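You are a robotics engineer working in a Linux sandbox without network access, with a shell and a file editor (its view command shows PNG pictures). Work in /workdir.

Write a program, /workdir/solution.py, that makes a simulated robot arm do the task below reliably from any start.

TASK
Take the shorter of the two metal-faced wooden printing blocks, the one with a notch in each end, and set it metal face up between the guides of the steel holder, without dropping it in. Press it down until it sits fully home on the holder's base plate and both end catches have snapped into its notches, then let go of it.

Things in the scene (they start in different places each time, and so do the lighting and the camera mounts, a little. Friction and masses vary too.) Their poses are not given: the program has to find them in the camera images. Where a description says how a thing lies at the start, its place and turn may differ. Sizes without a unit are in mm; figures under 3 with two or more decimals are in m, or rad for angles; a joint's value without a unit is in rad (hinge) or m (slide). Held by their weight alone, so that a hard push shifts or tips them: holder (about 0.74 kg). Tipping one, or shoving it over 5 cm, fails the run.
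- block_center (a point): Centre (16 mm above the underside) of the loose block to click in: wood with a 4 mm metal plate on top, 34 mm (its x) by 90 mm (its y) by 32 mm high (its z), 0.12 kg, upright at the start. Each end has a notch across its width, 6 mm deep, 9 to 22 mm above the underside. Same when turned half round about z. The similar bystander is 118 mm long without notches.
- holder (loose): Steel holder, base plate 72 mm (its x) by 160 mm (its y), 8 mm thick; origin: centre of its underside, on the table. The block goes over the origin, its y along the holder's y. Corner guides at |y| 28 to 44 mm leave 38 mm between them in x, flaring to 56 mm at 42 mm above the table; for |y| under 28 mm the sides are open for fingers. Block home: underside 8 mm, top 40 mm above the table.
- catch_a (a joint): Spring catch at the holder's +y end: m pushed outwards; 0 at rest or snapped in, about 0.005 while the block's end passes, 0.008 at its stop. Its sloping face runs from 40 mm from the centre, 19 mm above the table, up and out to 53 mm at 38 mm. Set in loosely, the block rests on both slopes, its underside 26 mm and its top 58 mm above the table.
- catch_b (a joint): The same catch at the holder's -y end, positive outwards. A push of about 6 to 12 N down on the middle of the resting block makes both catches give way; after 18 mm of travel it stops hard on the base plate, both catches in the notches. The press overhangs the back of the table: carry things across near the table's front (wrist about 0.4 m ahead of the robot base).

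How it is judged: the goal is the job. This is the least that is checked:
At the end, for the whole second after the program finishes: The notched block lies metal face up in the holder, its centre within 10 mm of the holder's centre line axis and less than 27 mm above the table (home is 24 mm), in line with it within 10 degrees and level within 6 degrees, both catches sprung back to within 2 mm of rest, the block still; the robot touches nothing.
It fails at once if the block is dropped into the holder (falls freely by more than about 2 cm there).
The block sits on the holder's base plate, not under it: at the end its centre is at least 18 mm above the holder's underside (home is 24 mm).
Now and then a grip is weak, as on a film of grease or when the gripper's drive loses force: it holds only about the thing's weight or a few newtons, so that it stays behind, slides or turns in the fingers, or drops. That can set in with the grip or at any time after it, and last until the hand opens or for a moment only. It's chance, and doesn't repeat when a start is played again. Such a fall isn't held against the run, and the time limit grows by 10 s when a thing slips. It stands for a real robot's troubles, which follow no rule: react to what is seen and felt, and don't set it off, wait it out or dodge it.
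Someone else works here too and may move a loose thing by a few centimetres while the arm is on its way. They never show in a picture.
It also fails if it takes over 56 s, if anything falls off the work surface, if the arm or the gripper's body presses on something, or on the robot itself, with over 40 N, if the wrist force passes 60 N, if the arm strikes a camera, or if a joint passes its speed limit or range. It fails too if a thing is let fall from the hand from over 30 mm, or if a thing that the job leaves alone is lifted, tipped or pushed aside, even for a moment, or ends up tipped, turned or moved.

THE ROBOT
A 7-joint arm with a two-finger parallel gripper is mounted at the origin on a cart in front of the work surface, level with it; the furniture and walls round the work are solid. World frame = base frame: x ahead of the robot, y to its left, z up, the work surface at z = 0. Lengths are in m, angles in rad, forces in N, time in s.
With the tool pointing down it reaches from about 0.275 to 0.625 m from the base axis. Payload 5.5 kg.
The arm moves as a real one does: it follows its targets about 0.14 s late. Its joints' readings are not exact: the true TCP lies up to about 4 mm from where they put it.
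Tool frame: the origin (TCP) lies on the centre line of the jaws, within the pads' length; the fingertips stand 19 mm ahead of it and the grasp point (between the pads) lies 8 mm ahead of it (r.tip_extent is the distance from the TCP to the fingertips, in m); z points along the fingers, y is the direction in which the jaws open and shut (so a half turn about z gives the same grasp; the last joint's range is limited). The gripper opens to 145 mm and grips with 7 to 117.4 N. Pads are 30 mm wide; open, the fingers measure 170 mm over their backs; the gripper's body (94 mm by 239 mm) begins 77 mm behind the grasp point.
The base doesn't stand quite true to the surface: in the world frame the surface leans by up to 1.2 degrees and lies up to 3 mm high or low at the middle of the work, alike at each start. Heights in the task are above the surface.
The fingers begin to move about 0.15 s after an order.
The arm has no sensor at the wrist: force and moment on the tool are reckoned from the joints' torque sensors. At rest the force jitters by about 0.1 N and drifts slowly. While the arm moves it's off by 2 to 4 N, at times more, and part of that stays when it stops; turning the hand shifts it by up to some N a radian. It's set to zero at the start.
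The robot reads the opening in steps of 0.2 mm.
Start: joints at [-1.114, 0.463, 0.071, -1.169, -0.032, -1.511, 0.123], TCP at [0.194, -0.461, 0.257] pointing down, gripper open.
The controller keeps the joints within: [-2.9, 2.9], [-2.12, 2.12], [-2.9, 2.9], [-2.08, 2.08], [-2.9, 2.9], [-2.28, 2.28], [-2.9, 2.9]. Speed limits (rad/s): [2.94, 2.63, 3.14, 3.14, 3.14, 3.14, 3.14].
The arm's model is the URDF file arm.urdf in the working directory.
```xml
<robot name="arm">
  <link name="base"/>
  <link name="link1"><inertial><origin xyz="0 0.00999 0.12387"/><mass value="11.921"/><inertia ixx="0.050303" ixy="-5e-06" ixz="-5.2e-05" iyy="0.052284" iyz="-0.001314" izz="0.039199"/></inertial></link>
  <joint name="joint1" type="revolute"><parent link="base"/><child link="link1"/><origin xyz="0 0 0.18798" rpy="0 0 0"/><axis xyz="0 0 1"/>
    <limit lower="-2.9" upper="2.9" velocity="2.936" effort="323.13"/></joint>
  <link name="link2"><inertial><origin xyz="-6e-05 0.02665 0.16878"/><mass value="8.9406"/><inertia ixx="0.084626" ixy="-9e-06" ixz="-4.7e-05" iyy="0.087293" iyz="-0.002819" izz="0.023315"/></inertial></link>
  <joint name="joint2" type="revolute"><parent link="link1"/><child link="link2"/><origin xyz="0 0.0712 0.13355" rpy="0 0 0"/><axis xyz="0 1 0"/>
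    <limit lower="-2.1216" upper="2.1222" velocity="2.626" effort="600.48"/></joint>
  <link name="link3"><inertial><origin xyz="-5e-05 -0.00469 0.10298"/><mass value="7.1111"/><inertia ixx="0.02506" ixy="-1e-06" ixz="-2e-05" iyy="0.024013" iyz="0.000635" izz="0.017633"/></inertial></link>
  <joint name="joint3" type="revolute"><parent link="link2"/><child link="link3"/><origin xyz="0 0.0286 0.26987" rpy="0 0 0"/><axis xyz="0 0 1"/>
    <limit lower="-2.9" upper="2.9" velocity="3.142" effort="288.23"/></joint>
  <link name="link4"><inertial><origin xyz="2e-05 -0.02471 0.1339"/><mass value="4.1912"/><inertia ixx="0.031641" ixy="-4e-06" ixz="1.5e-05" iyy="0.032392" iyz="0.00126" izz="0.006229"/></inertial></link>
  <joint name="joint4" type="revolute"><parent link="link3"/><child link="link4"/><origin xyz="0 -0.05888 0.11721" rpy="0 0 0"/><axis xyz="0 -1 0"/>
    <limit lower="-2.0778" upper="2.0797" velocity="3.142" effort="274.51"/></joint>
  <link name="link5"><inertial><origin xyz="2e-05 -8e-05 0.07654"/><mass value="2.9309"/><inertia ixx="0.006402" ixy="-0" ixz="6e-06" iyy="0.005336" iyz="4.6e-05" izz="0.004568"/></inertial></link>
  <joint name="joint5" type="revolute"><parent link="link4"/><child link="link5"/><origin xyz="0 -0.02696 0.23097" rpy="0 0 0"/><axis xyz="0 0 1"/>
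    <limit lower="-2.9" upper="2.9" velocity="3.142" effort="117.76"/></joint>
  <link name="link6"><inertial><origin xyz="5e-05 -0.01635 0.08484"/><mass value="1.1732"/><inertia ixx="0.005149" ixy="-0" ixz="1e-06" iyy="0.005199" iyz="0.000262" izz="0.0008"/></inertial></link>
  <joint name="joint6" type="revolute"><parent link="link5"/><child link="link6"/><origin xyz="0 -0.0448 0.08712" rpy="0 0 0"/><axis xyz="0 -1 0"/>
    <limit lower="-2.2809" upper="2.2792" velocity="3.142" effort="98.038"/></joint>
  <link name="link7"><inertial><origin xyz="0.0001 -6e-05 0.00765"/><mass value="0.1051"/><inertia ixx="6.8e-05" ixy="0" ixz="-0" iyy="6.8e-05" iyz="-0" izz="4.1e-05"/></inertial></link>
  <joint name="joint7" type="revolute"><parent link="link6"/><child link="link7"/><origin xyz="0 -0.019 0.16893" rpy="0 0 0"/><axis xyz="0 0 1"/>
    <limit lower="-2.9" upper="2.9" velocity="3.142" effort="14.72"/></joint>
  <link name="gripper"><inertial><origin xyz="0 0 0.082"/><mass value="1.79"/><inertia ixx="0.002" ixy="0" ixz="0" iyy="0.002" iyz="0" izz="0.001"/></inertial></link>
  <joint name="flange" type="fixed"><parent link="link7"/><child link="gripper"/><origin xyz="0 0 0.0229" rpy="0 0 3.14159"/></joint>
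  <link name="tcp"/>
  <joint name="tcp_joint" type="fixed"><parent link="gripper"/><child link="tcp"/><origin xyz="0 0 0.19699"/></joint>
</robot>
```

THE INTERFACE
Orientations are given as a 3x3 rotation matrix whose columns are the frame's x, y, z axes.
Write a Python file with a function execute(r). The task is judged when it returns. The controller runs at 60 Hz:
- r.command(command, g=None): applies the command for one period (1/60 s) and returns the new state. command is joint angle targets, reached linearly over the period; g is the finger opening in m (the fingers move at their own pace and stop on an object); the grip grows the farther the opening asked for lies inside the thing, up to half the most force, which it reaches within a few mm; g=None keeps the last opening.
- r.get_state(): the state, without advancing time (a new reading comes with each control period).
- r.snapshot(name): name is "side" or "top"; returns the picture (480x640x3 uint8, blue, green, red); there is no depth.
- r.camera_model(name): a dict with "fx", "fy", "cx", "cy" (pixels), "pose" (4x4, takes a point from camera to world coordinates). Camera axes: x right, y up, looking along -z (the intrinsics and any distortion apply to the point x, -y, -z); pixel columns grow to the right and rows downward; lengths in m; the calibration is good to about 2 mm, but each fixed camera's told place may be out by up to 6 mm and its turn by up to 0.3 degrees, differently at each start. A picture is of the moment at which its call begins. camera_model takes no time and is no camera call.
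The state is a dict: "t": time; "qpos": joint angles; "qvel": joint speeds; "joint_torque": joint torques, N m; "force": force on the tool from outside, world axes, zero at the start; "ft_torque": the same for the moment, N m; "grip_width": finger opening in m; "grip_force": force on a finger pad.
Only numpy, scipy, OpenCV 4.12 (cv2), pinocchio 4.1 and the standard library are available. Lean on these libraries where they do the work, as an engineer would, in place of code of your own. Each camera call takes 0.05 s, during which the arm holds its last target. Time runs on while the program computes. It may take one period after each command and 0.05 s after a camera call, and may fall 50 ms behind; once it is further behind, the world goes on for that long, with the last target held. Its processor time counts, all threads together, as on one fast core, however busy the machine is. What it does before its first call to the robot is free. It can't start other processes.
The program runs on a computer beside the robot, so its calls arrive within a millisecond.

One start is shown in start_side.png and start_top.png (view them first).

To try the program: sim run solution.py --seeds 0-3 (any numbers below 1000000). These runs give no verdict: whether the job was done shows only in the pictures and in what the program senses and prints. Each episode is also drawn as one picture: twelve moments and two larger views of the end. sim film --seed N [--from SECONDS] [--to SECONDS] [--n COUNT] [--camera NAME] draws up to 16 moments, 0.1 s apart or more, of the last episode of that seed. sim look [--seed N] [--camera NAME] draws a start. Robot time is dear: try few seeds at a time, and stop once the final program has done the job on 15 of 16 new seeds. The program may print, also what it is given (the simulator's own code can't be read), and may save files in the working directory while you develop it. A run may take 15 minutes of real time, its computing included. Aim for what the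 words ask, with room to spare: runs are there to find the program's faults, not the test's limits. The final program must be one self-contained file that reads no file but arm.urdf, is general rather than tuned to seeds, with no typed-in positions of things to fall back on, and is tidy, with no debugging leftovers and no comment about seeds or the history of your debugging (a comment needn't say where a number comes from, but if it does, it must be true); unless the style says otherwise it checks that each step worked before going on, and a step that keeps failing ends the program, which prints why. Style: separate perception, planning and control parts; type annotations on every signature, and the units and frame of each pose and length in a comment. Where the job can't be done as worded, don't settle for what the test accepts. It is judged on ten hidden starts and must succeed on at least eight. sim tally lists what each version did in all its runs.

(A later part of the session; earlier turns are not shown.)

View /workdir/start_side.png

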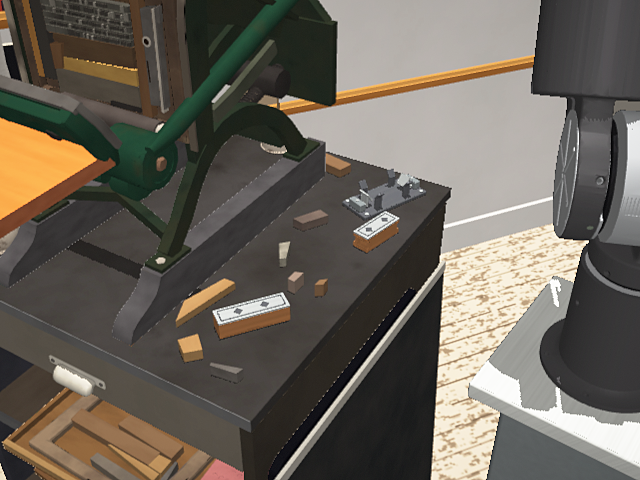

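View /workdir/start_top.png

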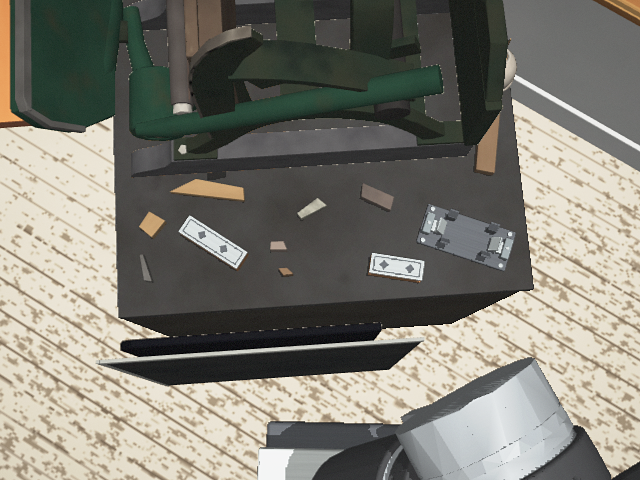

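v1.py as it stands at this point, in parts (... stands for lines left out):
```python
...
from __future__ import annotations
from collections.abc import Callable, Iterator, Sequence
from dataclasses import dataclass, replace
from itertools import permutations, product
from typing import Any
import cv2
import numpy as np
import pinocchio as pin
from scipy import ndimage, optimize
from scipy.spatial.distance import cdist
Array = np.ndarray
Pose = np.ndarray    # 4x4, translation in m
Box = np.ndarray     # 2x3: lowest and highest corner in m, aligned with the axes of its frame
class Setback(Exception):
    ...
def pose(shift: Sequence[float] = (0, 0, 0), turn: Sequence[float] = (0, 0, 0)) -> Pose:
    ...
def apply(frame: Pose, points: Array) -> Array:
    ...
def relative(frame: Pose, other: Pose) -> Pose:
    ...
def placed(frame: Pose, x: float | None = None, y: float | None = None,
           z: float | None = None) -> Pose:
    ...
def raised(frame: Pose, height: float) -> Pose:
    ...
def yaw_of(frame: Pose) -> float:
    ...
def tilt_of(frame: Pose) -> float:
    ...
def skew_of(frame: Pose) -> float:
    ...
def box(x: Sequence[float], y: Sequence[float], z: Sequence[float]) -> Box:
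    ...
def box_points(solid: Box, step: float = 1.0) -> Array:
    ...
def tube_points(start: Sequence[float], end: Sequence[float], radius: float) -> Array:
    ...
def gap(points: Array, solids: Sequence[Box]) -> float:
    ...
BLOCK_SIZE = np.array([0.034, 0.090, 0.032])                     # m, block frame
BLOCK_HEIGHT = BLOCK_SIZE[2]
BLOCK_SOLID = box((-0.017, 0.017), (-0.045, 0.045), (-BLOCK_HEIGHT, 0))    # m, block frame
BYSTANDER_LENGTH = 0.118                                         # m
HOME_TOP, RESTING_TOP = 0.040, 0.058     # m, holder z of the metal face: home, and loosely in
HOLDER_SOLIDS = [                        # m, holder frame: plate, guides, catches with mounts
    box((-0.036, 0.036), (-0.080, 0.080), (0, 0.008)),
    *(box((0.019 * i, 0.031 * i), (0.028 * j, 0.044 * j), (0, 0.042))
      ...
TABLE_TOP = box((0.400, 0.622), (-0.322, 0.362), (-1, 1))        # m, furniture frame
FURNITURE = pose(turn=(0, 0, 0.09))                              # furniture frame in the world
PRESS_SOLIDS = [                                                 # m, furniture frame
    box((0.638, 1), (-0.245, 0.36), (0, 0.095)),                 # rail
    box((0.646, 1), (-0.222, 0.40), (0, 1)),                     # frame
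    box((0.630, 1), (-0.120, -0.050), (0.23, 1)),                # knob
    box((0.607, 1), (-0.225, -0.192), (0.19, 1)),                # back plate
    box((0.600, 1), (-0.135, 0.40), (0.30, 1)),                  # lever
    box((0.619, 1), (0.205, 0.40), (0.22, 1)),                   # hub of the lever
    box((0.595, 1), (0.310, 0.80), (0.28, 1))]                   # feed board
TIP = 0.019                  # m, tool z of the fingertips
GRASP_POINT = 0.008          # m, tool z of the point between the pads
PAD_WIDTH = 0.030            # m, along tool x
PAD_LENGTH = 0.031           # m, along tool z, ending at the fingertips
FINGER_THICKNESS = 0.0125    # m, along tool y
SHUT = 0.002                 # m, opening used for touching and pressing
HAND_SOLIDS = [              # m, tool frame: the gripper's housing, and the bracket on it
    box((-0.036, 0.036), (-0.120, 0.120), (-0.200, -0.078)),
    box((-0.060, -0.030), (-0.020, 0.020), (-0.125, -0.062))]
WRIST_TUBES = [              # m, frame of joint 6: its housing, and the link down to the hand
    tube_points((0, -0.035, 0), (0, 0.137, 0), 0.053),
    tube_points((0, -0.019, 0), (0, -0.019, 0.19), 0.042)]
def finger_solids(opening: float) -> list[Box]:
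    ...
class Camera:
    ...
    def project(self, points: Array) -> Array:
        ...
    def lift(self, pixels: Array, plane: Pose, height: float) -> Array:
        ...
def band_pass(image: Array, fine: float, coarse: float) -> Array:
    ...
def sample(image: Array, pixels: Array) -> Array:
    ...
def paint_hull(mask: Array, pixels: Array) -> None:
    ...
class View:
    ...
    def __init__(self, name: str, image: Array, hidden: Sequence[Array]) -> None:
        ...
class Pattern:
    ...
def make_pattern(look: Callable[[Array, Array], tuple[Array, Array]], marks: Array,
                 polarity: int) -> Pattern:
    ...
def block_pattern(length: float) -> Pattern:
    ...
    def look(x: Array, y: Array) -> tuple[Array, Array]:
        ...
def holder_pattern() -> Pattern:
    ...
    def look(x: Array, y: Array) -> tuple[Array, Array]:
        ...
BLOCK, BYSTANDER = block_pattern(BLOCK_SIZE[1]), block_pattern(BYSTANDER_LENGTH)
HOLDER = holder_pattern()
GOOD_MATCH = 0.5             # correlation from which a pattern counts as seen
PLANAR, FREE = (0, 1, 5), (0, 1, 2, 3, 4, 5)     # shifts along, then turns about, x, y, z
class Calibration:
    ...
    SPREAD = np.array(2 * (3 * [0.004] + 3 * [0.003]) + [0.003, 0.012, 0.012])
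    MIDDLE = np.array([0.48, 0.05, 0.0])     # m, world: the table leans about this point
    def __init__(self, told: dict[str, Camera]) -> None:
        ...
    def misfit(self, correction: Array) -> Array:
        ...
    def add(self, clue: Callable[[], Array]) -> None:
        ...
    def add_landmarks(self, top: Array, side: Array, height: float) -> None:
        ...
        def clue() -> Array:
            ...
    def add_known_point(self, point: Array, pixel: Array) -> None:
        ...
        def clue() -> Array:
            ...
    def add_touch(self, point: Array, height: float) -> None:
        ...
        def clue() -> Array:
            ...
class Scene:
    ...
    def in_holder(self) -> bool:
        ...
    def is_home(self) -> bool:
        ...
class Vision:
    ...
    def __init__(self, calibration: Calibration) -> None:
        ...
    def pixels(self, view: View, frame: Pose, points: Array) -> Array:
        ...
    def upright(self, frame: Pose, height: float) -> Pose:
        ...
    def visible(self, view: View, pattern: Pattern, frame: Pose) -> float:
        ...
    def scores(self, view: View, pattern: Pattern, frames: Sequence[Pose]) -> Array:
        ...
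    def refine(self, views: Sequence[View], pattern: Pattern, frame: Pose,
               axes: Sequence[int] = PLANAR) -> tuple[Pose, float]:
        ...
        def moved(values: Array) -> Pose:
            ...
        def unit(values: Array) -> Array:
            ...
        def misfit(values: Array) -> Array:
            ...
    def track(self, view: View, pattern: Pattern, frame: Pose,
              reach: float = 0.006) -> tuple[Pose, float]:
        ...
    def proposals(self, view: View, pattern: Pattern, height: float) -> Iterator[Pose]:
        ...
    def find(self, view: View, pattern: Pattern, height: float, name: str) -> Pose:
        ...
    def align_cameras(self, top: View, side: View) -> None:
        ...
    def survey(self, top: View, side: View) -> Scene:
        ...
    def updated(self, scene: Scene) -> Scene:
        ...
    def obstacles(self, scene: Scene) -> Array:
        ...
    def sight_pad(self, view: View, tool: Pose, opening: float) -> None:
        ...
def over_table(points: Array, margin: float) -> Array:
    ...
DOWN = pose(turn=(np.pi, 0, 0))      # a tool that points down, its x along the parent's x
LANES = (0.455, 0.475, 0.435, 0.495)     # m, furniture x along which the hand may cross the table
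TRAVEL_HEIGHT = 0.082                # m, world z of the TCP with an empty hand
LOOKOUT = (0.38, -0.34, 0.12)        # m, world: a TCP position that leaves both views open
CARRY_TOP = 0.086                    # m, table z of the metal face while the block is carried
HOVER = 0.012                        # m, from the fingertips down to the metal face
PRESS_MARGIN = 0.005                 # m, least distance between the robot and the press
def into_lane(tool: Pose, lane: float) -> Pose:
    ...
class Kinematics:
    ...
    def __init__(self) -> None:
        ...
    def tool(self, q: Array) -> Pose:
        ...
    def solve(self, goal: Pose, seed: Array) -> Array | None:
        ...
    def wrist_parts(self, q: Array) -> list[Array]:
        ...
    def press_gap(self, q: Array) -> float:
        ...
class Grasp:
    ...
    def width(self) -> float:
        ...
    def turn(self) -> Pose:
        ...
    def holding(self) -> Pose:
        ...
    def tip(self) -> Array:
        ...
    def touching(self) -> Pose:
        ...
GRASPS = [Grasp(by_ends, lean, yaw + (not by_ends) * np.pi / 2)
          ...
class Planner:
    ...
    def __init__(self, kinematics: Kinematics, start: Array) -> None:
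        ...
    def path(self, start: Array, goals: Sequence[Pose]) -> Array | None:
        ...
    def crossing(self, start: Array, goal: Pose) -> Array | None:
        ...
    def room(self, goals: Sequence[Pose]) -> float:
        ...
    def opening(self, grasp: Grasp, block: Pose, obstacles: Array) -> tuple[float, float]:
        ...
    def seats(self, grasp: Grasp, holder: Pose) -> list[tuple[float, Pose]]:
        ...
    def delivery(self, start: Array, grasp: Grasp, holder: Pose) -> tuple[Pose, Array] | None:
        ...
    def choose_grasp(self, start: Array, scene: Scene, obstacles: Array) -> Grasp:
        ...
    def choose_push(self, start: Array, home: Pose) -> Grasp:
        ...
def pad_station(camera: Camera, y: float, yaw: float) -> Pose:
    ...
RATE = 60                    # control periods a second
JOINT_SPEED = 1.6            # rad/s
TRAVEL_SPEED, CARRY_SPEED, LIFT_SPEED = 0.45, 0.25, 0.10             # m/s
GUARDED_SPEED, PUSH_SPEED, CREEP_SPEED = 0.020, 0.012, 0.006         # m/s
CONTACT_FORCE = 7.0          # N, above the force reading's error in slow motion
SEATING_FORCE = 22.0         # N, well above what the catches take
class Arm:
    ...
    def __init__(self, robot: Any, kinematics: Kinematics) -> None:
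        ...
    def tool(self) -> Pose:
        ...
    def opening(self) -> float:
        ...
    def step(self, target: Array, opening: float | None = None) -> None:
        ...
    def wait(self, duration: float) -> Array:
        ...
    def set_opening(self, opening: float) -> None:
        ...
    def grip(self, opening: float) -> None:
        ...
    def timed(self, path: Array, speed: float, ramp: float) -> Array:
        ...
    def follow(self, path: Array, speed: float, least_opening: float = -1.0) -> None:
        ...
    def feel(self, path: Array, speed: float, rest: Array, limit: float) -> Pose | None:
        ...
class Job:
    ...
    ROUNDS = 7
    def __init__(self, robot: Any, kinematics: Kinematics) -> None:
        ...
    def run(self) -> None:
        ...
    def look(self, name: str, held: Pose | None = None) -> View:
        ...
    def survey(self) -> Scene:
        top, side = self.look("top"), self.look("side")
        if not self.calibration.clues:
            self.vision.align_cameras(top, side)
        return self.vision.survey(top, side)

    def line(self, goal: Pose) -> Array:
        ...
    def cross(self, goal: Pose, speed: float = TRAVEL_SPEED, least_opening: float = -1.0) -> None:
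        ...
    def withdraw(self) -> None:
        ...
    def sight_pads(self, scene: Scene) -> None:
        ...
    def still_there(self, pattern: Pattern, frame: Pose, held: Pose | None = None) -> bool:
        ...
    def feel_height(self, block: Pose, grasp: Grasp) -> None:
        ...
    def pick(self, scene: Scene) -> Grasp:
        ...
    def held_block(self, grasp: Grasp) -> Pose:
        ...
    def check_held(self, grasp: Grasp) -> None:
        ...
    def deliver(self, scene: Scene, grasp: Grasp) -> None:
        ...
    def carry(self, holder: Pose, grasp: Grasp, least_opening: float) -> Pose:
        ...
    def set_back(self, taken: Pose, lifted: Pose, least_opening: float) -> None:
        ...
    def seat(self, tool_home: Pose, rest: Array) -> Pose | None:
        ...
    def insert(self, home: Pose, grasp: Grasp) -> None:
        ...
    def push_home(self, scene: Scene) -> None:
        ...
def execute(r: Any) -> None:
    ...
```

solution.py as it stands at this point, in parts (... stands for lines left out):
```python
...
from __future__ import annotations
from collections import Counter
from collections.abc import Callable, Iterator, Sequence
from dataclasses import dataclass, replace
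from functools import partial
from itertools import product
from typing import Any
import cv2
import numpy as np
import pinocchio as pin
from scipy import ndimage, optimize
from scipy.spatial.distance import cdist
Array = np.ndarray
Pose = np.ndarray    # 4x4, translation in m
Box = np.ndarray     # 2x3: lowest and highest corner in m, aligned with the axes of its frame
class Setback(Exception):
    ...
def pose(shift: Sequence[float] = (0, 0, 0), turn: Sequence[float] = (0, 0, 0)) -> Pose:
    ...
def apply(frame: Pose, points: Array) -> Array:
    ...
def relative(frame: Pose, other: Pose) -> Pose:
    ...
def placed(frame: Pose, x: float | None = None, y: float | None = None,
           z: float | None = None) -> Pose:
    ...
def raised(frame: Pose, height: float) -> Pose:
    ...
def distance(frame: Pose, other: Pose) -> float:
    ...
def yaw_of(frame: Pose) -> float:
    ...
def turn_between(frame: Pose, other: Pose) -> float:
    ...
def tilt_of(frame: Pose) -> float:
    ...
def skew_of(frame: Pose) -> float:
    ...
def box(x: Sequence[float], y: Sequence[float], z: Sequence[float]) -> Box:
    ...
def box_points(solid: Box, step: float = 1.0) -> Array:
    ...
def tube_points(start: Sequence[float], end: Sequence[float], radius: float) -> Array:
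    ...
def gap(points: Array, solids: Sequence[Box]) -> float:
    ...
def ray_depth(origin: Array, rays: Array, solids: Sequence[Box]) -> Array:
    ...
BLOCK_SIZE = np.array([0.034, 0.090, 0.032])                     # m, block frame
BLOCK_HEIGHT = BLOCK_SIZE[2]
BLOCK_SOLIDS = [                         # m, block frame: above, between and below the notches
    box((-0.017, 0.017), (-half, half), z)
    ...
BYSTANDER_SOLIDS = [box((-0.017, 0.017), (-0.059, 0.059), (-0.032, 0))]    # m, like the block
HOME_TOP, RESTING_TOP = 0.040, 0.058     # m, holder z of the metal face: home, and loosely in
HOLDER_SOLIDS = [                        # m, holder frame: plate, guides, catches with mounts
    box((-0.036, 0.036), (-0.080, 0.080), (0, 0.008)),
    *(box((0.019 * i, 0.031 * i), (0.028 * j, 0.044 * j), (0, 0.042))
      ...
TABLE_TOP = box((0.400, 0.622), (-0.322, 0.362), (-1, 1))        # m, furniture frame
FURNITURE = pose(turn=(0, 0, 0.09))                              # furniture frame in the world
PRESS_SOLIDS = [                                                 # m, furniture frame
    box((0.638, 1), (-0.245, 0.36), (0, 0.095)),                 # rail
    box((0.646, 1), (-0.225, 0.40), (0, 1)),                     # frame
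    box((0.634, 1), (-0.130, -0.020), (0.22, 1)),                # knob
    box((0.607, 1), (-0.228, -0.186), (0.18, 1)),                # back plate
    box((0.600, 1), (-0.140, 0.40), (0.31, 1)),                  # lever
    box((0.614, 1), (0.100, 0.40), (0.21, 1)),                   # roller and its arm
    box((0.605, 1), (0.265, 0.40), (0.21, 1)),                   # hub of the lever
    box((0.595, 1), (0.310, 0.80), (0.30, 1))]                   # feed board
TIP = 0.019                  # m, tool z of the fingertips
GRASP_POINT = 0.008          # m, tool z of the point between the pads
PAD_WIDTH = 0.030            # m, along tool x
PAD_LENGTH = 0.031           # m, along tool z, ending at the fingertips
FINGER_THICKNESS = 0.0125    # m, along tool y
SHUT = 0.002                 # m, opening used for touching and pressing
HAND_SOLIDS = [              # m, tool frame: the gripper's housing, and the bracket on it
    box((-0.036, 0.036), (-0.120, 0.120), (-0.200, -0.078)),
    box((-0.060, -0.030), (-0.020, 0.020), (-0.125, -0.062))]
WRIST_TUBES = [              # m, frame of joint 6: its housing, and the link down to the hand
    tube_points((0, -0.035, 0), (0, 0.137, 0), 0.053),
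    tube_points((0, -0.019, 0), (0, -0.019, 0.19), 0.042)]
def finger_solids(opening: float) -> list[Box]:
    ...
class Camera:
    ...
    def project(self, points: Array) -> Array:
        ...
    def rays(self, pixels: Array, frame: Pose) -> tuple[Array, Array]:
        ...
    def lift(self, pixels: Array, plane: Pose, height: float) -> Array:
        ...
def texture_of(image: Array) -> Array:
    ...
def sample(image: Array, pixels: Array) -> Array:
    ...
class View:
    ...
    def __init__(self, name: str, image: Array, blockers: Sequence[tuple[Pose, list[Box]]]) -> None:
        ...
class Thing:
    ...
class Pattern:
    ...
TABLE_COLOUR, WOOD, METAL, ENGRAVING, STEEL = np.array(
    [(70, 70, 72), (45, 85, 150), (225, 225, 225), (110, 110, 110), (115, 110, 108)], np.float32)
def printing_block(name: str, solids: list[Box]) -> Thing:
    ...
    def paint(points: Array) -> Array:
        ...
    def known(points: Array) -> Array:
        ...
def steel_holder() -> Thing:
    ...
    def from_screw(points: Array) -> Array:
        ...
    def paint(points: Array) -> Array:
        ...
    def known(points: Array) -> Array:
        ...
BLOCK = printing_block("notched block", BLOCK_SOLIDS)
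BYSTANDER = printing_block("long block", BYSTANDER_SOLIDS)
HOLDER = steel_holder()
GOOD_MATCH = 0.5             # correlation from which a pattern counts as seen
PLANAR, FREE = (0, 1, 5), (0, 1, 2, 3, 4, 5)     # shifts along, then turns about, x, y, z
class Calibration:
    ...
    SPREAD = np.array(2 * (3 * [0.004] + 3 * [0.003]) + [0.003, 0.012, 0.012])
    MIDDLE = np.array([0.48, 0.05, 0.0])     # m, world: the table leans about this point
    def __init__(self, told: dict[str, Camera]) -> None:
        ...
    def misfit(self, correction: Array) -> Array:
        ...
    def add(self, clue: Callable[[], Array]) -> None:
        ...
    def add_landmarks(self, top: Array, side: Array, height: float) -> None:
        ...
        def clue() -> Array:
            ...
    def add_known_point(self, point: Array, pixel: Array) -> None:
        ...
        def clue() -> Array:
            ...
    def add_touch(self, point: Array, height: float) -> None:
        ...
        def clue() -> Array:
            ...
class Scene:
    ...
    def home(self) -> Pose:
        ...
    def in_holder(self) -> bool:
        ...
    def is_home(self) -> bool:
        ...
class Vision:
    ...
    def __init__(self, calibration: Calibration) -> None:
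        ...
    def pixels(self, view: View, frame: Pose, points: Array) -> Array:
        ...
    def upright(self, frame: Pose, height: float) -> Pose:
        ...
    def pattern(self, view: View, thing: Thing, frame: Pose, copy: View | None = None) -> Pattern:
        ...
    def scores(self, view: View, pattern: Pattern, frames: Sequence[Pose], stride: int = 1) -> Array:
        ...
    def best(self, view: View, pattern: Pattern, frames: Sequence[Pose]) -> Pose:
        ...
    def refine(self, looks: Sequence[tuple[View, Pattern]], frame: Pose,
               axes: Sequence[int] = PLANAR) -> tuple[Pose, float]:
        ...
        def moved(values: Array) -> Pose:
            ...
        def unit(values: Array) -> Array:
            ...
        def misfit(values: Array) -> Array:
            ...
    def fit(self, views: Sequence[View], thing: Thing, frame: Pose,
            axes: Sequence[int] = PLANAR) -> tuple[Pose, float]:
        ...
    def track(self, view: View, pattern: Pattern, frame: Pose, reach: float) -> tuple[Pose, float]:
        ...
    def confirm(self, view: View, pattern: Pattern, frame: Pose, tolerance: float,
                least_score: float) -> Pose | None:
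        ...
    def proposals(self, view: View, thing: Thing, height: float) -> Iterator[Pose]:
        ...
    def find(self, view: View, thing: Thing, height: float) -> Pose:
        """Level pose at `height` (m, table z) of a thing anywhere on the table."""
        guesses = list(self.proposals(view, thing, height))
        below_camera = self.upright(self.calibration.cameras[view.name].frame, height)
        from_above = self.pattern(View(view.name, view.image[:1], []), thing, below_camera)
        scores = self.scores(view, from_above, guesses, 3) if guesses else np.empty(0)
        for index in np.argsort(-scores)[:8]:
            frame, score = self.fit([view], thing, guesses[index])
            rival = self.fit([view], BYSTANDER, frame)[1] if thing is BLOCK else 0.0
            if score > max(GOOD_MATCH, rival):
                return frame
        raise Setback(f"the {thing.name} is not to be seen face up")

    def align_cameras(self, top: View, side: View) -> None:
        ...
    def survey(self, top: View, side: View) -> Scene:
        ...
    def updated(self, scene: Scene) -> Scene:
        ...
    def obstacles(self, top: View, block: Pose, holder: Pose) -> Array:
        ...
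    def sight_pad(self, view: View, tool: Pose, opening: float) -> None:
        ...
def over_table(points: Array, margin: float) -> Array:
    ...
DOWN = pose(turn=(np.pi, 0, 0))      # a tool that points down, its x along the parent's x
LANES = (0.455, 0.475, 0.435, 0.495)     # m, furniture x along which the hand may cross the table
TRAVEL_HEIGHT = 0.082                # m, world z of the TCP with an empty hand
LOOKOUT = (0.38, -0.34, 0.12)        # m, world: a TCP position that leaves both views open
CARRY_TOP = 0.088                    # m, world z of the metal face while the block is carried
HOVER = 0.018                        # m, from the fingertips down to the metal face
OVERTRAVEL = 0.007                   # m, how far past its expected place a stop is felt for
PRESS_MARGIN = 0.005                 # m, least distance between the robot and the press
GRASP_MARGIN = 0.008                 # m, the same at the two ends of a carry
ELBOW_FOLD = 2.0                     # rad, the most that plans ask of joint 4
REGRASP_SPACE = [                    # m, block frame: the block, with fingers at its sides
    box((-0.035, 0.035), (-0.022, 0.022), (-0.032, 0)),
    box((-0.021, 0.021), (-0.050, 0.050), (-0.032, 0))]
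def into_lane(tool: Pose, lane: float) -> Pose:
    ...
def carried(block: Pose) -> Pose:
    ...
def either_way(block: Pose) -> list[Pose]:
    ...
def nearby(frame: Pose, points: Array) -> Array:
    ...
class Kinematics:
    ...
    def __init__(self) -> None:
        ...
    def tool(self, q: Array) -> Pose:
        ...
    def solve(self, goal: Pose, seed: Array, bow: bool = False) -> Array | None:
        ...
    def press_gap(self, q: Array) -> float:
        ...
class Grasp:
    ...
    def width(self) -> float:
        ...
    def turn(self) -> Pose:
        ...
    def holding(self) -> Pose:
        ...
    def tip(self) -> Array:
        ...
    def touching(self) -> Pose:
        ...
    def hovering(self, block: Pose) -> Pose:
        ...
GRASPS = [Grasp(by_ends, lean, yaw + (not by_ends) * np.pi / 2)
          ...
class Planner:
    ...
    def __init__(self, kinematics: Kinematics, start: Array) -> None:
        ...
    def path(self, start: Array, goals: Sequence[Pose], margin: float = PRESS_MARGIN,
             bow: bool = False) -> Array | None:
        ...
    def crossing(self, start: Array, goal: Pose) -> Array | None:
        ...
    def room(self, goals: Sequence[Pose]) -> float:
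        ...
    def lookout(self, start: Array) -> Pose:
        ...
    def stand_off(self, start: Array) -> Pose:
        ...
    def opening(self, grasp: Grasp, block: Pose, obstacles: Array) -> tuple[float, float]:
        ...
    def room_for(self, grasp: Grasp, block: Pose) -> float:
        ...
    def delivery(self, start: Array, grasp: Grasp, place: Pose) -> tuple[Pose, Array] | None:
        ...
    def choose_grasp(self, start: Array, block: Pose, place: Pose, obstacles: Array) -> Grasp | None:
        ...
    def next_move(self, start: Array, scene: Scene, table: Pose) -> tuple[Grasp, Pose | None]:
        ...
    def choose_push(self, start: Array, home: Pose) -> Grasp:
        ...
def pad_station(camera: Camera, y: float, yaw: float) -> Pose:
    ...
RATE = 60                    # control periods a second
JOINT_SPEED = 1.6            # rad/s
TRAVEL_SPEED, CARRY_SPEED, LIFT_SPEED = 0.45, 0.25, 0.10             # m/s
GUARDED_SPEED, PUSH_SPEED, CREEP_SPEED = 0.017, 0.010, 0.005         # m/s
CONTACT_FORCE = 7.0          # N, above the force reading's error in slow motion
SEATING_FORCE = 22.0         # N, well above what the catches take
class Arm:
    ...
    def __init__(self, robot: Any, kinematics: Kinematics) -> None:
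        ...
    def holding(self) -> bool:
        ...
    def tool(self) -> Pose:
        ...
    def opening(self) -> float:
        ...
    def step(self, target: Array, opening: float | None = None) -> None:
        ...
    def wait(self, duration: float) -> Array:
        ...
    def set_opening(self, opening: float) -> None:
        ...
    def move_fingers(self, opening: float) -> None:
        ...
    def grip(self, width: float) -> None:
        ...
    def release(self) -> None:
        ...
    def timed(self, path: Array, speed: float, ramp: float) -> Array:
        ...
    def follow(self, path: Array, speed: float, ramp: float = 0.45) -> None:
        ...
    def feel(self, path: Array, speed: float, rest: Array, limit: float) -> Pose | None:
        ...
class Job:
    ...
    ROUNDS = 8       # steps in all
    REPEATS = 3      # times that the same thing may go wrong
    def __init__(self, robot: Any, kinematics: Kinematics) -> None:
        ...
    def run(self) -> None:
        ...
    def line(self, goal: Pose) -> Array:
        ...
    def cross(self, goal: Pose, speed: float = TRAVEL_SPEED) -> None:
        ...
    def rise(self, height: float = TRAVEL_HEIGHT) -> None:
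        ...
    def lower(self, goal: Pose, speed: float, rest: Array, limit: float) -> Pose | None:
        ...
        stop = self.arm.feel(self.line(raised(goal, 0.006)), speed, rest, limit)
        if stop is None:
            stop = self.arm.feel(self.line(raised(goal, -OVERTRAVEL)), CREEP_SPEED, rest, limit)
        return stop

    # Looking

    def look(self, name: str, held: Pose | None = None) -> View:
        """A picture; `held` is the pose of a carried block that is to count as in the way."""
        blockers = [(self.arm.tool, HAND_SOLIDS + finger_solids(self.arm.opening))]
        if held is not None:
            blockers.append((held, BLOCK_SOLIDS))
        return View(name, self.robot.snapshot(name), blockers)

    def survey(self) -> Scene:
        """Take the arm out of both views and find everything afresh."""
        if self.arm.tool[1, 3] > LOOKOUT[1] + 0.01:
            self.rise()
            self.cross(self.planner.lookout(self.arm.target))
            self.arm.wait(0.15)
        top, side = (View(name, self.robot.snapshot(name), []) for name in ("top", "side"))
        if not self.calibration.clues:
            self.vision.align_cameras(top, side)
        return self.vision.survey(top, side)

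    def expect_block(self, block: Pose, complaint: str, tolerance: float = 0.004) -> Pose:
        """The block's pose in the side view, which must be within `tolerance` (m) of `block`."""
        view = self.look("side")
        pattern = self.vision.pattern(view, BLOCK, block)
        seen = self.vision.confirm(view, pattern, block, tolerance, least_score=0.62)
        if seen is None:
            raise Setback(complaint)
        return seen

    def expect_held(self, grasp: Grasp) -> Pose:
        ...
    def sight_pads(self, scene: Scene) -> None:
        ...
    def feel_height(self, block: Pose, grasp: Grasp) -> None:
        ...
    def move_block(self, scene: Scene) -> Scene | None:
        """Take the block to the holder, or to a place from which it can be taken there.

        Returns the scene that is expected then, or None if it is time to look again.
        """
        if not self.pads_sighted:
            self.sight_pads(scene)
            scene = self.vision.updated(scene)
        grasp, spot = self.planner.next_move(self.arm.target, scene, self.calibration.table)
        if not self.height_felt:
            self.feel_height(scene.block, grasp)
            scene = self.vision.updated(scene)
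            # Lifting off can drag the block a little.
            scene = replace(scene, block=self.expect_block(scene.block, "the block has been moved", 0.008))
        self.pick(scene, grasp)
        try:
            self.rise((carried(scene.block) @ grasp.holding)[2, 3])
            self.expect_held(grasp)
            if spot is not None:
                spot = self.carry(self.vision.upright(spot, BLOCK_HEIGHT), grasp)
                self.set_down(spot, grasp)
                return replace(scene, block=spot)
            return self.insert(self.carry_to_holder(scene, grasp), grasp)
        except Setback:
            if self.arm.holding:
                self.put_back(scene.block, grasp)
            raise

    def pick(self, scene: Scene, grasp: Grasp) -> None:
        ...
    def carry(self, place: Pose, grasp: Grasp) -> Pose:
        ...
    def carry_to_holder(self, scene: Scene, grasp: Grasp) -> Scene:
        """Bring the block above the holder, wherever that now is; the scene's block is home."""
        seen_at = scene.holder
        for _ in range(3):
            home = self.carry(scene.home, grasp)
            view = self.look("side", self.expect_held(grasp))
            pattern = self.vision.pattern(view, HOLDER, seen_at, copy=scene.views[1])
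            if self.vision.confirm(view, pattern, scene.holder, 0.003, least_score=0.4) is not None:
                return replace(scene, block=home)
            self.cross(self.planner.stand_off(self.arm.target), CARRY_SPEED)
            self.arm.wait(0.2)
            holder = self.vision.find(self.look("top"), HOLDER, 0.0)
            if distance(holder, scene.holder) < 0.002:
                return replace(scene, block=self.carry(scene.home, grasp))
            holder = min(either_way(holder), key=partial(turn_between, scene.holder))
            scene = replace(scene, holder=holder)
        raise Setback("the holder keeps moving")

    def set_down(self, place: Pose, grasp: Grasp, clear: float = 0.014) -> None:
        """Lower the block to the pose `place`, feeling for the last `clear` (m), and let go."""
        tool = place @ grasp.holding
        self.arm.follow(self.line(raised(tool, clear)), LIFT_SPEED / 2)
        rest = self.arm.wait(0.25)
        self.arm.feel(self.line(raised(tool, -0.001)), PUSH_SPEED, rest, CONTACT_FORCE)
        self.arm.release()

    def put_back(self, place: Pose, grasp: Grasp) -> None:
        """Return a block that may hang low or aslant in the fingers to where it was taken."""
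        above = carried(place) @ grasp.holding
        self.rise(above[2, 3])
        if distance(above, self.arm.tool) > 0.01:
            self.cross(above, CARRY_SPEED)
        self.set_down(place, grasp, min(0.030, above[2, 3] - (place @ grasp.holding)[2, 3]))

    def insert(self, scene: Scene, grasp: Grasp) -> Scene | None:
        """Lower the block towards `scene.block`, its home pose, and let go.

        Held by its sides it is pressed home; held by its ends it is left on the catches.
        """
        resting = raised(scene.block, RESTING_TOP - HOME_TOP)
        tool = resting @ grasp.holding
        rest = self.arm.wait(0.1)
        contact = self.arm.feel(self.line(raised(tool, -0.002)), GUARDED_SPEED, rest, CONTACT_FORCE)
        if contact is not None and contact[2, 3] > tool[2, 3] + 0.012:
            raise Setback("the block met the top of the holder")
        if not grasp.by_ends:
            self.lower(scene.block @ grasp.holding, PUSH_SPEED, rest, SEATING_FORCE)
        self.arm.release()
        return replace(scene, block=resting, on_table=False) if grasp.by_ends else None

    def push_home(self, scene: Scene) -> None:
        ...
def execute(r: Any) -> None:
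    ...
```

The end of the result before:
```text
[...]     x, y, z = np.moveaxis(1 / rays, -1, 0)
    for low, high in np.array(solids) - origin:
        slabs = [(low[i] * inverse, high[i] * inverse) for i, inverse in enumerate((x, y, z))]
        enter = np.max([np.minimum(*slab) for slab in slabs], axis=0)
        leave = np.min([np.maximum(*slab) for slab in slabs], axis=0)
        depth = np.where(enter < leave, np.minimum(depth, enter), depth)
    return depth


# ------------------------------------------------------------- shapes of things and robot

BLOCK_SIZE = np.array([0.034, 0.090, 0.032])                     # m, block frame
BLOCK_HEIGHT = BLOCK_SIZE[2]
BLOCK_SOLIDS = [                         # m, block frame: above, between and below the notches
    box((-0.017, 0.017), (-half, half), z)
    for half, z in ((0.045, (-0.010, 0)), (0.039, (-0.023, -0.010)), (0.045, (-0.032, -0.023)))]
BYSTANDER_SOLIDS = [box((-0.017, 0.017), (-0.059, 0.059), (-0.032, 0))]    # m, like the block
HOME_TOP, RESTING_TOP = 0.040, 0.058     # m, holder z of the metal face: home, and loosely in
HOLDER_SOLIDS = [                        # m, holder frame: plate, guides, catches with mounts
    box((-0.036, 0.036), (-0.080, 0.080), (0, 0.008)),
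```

```bash
cd /workdir; python3 - <<'E'
s=open('solution.py').read()
def rep(a,b):
    global s
    assert a in s,a
    s=s.replace(a,b)
def cut(a,b,new):
    global s
    i=s.index(a);j=s.index(b,i) if b else len(s);s=s[:i]+new+s[j:]
cut("    def set_down(","    def insert(",'''    def set_down(self, place: Pose, grasp: Grasp, doubt: float) -> None:
        """Lower the block to `place`, which it may reach up to `doubt` (m) early, and let go."""
        tool = place @ grasp.holding
        rest = self.arm.wait(0.25)
        if self.arm.feel(self.line(raised(tool, doubt)), 1.5 * GUARDED_SPEED, rest, CONTACT_FORCE) is None:
            self.arm.feel(self.line(raised(tool, -0.001)), PUSH_SPEED, rest, CONTACT_FORCE)
        self.arm.release()

    def put_back(self, place: Pose, grasp: Grasp) -> None:
        """Return a block that may hang low or aslant in the fingers to where it was taken."""
        above = carried(place) @ grasp.holding
        self.rise(above[2, 3])
        if distance(above, self.arm.tool) > 0.01:
            self.cross(above, CARRY_SPEED)
        self.set_down(place, grasp, 0.022)

''')
rep("self.set_down(spot, grasp)","self.set_down(spot, grasp, 0.008)")
rep("self.pattern(View(view.name, view.image[:1], []), thing, below_camera)","self.pattern(view, thing, below_camera)")
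cut("    def look(self","    def survey(self) ",'''    def look(self, name: str) -> View:
        """A picture of things that the arm is not in front of."""
        return View(name, self.robot.snapshot(name), [])

    def look_at_hand(self, held: Pose | None = None) -> View:
        """The side view, with the hand in the way, and a carried block at the pose `held`."""
        blockers = [(self.arm.tool, HAND_SOLIDS + finger_solids(self.arm.opening))]
        if held is not None:
            blockers.append((held, BLOCK_SOLIDS))
        return View("side", self.robot.snapshot("side"), blockers)

''')
rep('top, side = (View(name, self.robot.snapshot(name), []) for name in ("top", "side"))','top, side = self.look("top"), self.look("side")')
rep('view = self.look("side")\n','view = self.look_at_hand()\n')
rep('self.look("side", self.expect_held(grasp))','self.look_at_hand(self.expect_held(grasp))')
open('solution.py','w').write(s)
E
./go 8; ./go 104-109
```

```text
seed 8: ran (45.65 s, 2.33 s of it while the program computed)
  peaks (forces smoothed over 0.04 s; joint_speed as a share of its limit): {'wrist_N': 33.39, 'joint_speed': 0.51}; upsets: ['block was moved 16 mm at 3.2 s']
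  printed:
    0.0 survey B [513.3 121.9  32.4  57.3   0.3] H [ 529.5 -200.8    2.  -166.9    0.3] rel [ -57.4 -317.8   32.  -135.8    0. ] True
    4.1 Grasp(by_ends=True, lean=-0.24, yaw=3.141592653589793)  [516.6 124.5  32.2  57.2   0.3] [0.11   0.0093]
    5.7  see B vis 0.76 sc 0.19 [-6.9 -0.1 -0.8] w 2.0 f 0
    Setback at 5.7 s: the block has been moved.
    8.1 survey B [ 525.7  137.6   32.1 -122.8    0.3] H [ 532.2 -198.2    2.  -166.9    0.3] rel [ -69.6 -328.4   32.    44.1    0. ] True
    8.1 Grasp(by_ends=False, lean=0.48, yaw=1.5707963267948966) [439.9  43.9  32.8   5.2   0.3] [ 525.7  137.6   32.1 -122.8    0.3] [0.054 0.01 ]
    11.6  see B vis 0.85 sc 0.88 [-0.3 -0.7  0.2] w 2.0 f 0
    13.8 feel 0.005 short 8.1 [-2.5  2.7  7.5]
    14.3  see B vis 0.84 sc 0.88 [ 3.9 -2.3 -0. ] w 2.0 f 0
    15.5  see B vis 0.81 sc 0.85 [ 0.3  0.3 -0.1] w 54.0 f 0
    19.8  see B vis 0.31 sc 0.87 [2.3 0.4 0.8] w 33.7 f 59
    24.3 feel 0.01 short 0.9 [-3.1  5.7 20.6]
    24.8 Grasp(by_ends=False, lean=-0.48, yaw=1.5707963267948966)  [ 439.9   43.9   33.8 -174.8    0.3] [0.054 0.01 ]
    28.0  see B vis 0.89 sc 0.87 [0.8 2.6 0.7] w 54.0 f 0
    32.3  see B vis 0.63 sc 0.82 [1.  2.8 0.4] w 33.7 f 59
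    35.8  see B vis 0.67 sc 0.74 [-0.1  4.1  0.7] w 33.7 f 59
    35.8  see H vis 0.73 sc 0.78 [ 0.4 -0.3 -0.3] w 33.7 f 59
    41.2 feel 0.005 short 5.6 [ 0.1 -2.5 31.8]
    44.0 survey B [ 531.8 -199.7   43.3 -166.6    1.4] H [ 531.8 -199.     3.  -166.8    0.3] rel [ 0.3  0.9 40.3  0.2  1.7] False
    The block is home in the holder.
    table [ 0.0017 -0.0054  0.0014] misfit 1.4 [ 1.1 -0.3 -1.1  0.3  0. ]
    id 253228
seed 8 drawn, picture: /workdir/pics/film_20_8.png
1 run
seed 104: ran (28.9 s, 0.95 s of it while the program computed)
  peaks (forces smoothed over 0.04 s; joint_speed as a share of its limit): {'wrist_N': 27.54, 'joint_speed': 0.51}
  printed:
    0.0 survey B [519.9  62.   32.   18.2   0.3] H [ 490.4 -184.9    1.3  -16.9    0.3] rel [-43.6 244.6  32.   35.1   0. ] True
    3.9 Grasp(by_ends=True, lean=0.12, yaw=0.0)  [525.9  59.5  34.1  18.1   0.4] [0.11 0.01]
    6.5  see B vis 0.91 sc 0.87 [ 0.3  0.6 -0. ] w 2.0 f 0
    9.0 feel 0.005 short 6.7 [-2.8  0.3 10. ]
    9.5  see B vis 0.87 sc 0.86 [-2.7  0.6 -0. ] w 2.0 f 0
    10.6  see B vis 0.65 sc 0.86 [-0.1 -0.4  0. ] w 110.0 f 0
    14.4  see B vis 0.33 sc 0.86 [0.3 1.2 0.4] w 89.7 f 59
    16.5  see B vis 0.71 sc 0.82 [ 0.9 -0.   0.7] w 89.7 f 59
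    16.5  see H vis 0.85 sc 0.56 [-1.1  0.7 -0.6] w 89.7 f 59
    20.6  see B vis 0.97 sc 0.70 [ 0.1 -0.1  0.7] w 2.0 f 0
    25.8 feel 0.005 short 5.9 [-3.7  4.1 23.2]
    27.3 survey B [ 493.6 -190.2   44.   163.2    1.5] H [ 495.  -191.2    3.8  162.7    0.4] rel [ 1.6 -0.2 40.2  0.5  1.6] False
    The block is home in the holder.
    table [ 0.0019 -0.0078  0.0002] misfit 0.9 [ 1.1  0.  -1.2 -0.3 -0. ]
    id 253131
seed 105: ran (34.74 s, 1.46 s of it while the program computed)
  peaks (forces smoothed over 0.04 s; joint_speed as a share of its limit): {'wrist_N': 24.52, 'joint_speed': 0.51}; upsets: ['block was moved 29 mm at 3.4 s']
  printed:
    0.0 survey B [463.2 243.2  32.4 174.5   0.2] H [ 520.5 -133.6    1.8    0.1    0.2] rel [-56.8 376.7  32.  174.5   0. ] True
    4.3 Grasp(by_ends=True, lean=0.12, yaw=3.141592653589793)  [464.5 240.4  32.8 174.5   0.5] [0.11 0.01]
    6.4  see B vis 0.93 sc 0.12 [10.9  0.3  0.3] w 2.0 f 0
    Setback at 6.4 s: the block has been moved.
    8.8 survey B [486.9 259.8  32.7 174.4   0.5] H [ 520.9 -136.5    4.     0.1    0.5] rel [-33.2 396.1  32.  174.3   0. ] True
    8.8 Grasp(by_ends=True, lean=0.12, yaw=3.141592653589793)  [486.9 259.8  32.7 174.4   0.5] [0.1    0.0048]
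    11.6  see B vis 0.95 sc 0.88 [ 0.5 -0.3 -0. ] w 2.0 f 0
    13.9 feel 0.005 short 7.8 [-3.3  1.   9.4]
    14.4  see B vis 0.95 sc 0.88 [2.7 2.3 0.2] w 2.0 f 0
    15.6  see B vis 0.92 sc 0.86 [-0.   0.2 -0.2] w 104.1 f 0
    19.2  see B vis 0.67 sc 0.91 [-0.5  0.9  0.1] w 89.7 f 59
    22.0  see B vis 0.59 sc 0.87 [-0.4 -0.6  0.2] w 89.7 f 59
    22.0  see H vis 0.80 sc 0.62 [-0.5  0.3 -0.6] w 89.7 f 59
    26.0  see B vis 0.94 sc 0.77 [ 1.5 -3.3  0.3] w 2.0 f 0
    31.4 feel 0.005 short 4.8 [-4.3  3.  24.1]
    33.1 survey B [ 518.  -138.1   44.2 -179.9    1.7] H [ 519.5 -138.4    4.6 -179.7    0.5] rel [ 1.3  0.  39.6 -0.1  1.7] False
    The block is home in the holder.
    table [ 0.0031 -0.0075 -0.003 ] misfit 1.2 [ 0.6 -0.4 -0.5  0.3  0. ]
    id 264846
seed 106: ran (27.58 s, 0.9 s of it while the program computed)
  peaks (forces smoothed over 0.04 s; joint_speed as a share of its limit): {'wrist_N': 39.94, 'joint_speed': 0.51}
  printed:
    0.0 survey B [450.6  43.5  31.9  18.9   0.4] H [ 496.5 -160.4    1.1  178.2    0.4] rel [  52.2 -202.2   32.  -159.3    0. ] True
    3.8 Grasp(by_ends=True, lean=0, yaw=0.0)  [452.3  43.3  32.3  18.7   0.4] [0.108 0.009]
    6.2  see B vis 0.79 sc 0.89 [0.2 0.4 0.1] w 2.0 f 0
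    8.1 feel 0.005 short 9.4 [-3.4  2.1 17.6]
    8.6  see B vis 0.78 sc 0.89 [-1.2  0.3  0.1] w 2.0 f 0
    9.8  see B vis 0.59 sc 0.90 [0.  0.1 0.1] w 108.0 f 0
    13.4  see B vis 0.33 sc 0.93 [0.  1.3 0.3] w 89.7 f 59
    15.1  see B vis 0.62 sc 0.81 [1.  0.1 0.5] w 89.7 f 59
    15.1  see H vis 0.80 sc 0.86 [ 0.2 -0.  -0.1] w 89.7 f 59
    19.2  see B vis 0.88 sc 0.78 [-0.1  1.2 -0.1] w 2.0 f 0
    24.4 feel 0.005 short 6.1 [-5.4  1.  26.8]
    26.0 survey B [ 494.5 -154.9   44.7  177.7    1.7] H [ 496.5 -154.2    3.9  178.     0.4] rel [ 1.7  0.9 40.9 -0.3  1.7] False
    The block is home in the holder.
    table [ 0.0028 -0.0051 -0.0045] misfit 0.9 [ 1.2  0.2 -1.2 -0.2  0.1]
    id 244220
seed 107: ran (32.57 s, 1.16 s of it while the program computed)
  peaks (forces smoothed over 0.04 s; joint_speed as a share of its limit): {'wrist_N': 24.81, 'joint_speed': 0.51}
  printed:
    0.0 survey B [452.6 179.1  30.6 -78.7   0.6] H [ 474.3 -155.4    1.5   10.8    0.6] rel [ 41.3 332.4  32.  -89.6   0. ] True
    4.1 Grasp(by_ends=False, lean=0, yaw=1.5707963267948966)  [452.3 177.5  31.2 -78.9   0.6] [0.054 0.01 ]
    6.5  see B vis 0.83 sc 0.91 [-0.5  0.2 -0.2] w 2.0 f 0
    8.3 feel 0.005 short 10.1 [-2.4  0.1 16. ]
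    8.8  see B vis 0.85 sc 0.91 [ 0.1 -1.3 -0. ] w 2.0 f 0
    9.8  see B vis 0.74 sc 0.91 [ 0.1 -0.3  0.1] w 54.0 f 0
    13.8  see B vis 0.46 sc 0.89 [-0.2 -0.1  0.6] w 33.7 f 59
    16.4  see B vis 0.62 sc 0.86 [-1.5  2.4  0.2] w 33.7 f 59
    16.4  see H vis 0.73 sc 0.87 [-0.1  0.2 -0. ] w 33.7 f 59
    20.4 feel 0.005 short 10.8 [-3.3  3.  24.5]
    22.5 survey B [ 468.7 -152.2   46.8 -169.     2.6] H [ 469.3 -147.6    4.8 -168.7    0.5] rel [ 1.8  4.6 41.9 -0.3  3.1] False
    24.3  see B vis 0.94 sc 0.64 [-0.2  0.5  0.6] w 2.0 f 0
    29.4 feel 0.005 short 5.3 [-3.2  2.8 22.9]
    31.0 survey B [ 467.2 -148.9   45.3 -168.9    1.1] H [ 468.9 -147.3    4.8   11.4    0.5] rel [ -2.2  -1.5  40.5 179.6   1.1] False
    The block is home in the holder.
    table [ 0.0032 -0.0082  0.0045] misfit 1.1 [ 0.9  0.1 -0.8 -0.1  0.1]
    id 254580
seed 108: ran (32.35 s, 1.33 s of it while the program computed)
  peaks (forces smoothed over 0.04 s; joint_speed as a share of its limit): {'wrist_N': 26.99, 'joint_speed': 0.51}; upsets: ['block was moved 27 mm at 3.3 s']
  printed:
    0.0 survey B [455.1 198.7  32.1 -62.    0.1] H [ 515.7 -167.2   -0.5   -6.8    0.1] rel [-103.3  356.2   32.   -55.2    0. ] True
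    4.3 Grasp(by_ends=True, lean=0.24, yaw=0.0)  [454.4 198.   31.6 -62.1   0.3] [0.11 0.01]
    5.6  see B vis 0.98 sc 0.55 [11.5 -8.9  0.7] w 2.0 f 0
    Setback at 5.6 s: the block has been moved.
    7.9 survey B [439.1 176.2  31.8 -61.9   0.3] H [ 513.9 -168.2    1.1  173.     0.3] rel [ 116.2 -332.6   32.   125.     0. ] True
    7.9 Grasp(by_ends=True, lean=0.12, yaw=0.0)  [439.1 176.2  31.8 -61.9   0.3] [0.11 0.01]
    10.3  see B vis 0.99 sc 0.86 [-0.1  0.3 -0.3] w 2.0 f 0
    12.2 feel 0.005 short 9.3 [-2.2  2.1 12. ]
    12.7  see B vis 0.98 sc 0.87 [ 0.5 -2.  -0.4] w 2.0 f 0
    13.9  see B vis 1.00 sc 0.87 [-0.1  0.3  0.3] w 110.0 f 0
    17.6  see B vis 0.77 sc 0.83 [ 0.2 -2.1  1. ] w 89.7 f 59
    20.0  see B vis 0.65 sc 0.79 [-1.6  0.1  1. ] w 89.7 f 59
    20.0  see H vis 0.83 sc 0.60 [ 1.5 -0.5 -0.5] w 89.7 f 59
    24.1  see B vis 0.96 sc 0.68 [-2.2  0.8  0.6] w 2.0 f 0
    29.2 feel 0.005 short 6.4 [-5.6  3.8 24.4]
    30.7 survey B [ 508.8 -165.7   43.6  173.3    1.6] H [ 510.6 -164.7    3.1  173.5    0.2] rel [ 1.8  1.3 40.5 -0.2  1.5] False
    The block is home in the holder.
    table [ 0.0024 -0.0036  0.0018] misfit 1.4 [ 1.1 -1.  -0.9  0.9  0.1]
    id 256603
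seed 109: ran (24.55 s, 1.05 s of it while the program computed)
  peaks (forces smoothed over 0.04 s; joint_speed as a share of its limit): {'wrist_N': 36.67, 'joint_speed': 0.51}
  printed:
    0.0 survey B [440.2 -42.4  31.2 175.2   0.2] H [ 552.9 -166.3   -1.3  172.5    0.2] rel [ 128.  -108.2   32.     2.7    0. ] True
    3.6 Grasp(by_ends=False, lean=-0.56, yaw=1.5707963267948966)  [443.8 -42.1  31.8 175.2   0.2] [0.054 0.01 ]
    5.3  see B vis 0.91 sc 0.90 [-0.1 -0.  -0.5] w 2.0 f 0
    7.4 feel 0.005 short 8.7 [-1.1 -1.7  8.5]
    7.9  see B vis 0.90 sc 0.91 [ 0.1 -0.8 -0.2] w 2.0 f 0
    8.9  see B vis 0.87 sc 0.90 [-0.1  0.4  0.1] w 54.0 f 0
    13.3  see B vis 0.59 sc 0.86 [0.5 0.2 0.2] w 33.7 f 59
    15.2  see B vis 0.56 sc 0.80 [-0.7  1.   0.8] w 33.7 f 59
    15.2  see H vis 0.85 sc 0.86 [ 0.3 -0.1 -0.2] w 33.7 f 59
    20.4 feel 0.005 short 6.7 [-5.7  0.2 27.1]
    22.9 survey B [ 556.2 -164.6   41.6  173.6    0.3] H [ 555.3 -164.     1.2   -7.5    0.2] rel [   0.9   -0.5   40.4 -178.9    0.3] False
    The block is home in the holder.
    table [ 0.0013 -0.0009  0.0035] misfit 0.9 [ 0.5 -0.2 -0.6  0.2  0.1]
    id 257091
seed 104 drawn, picture: /workdir/pics/film_26_104.png
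seed 105 drawn, picture: /workdir/pics/film_26_105.png
seed 106 drawn, picture: /workdir/pics/film_26_106.png
seed 107 drawn, picture: /workdir/pics/film_26_107.png
seed 108 drawn, picture: /workdir/pics/film_26_108.png
seed 109 drawn, picture: /workdir/pics/film_26_109.png
6 run
```

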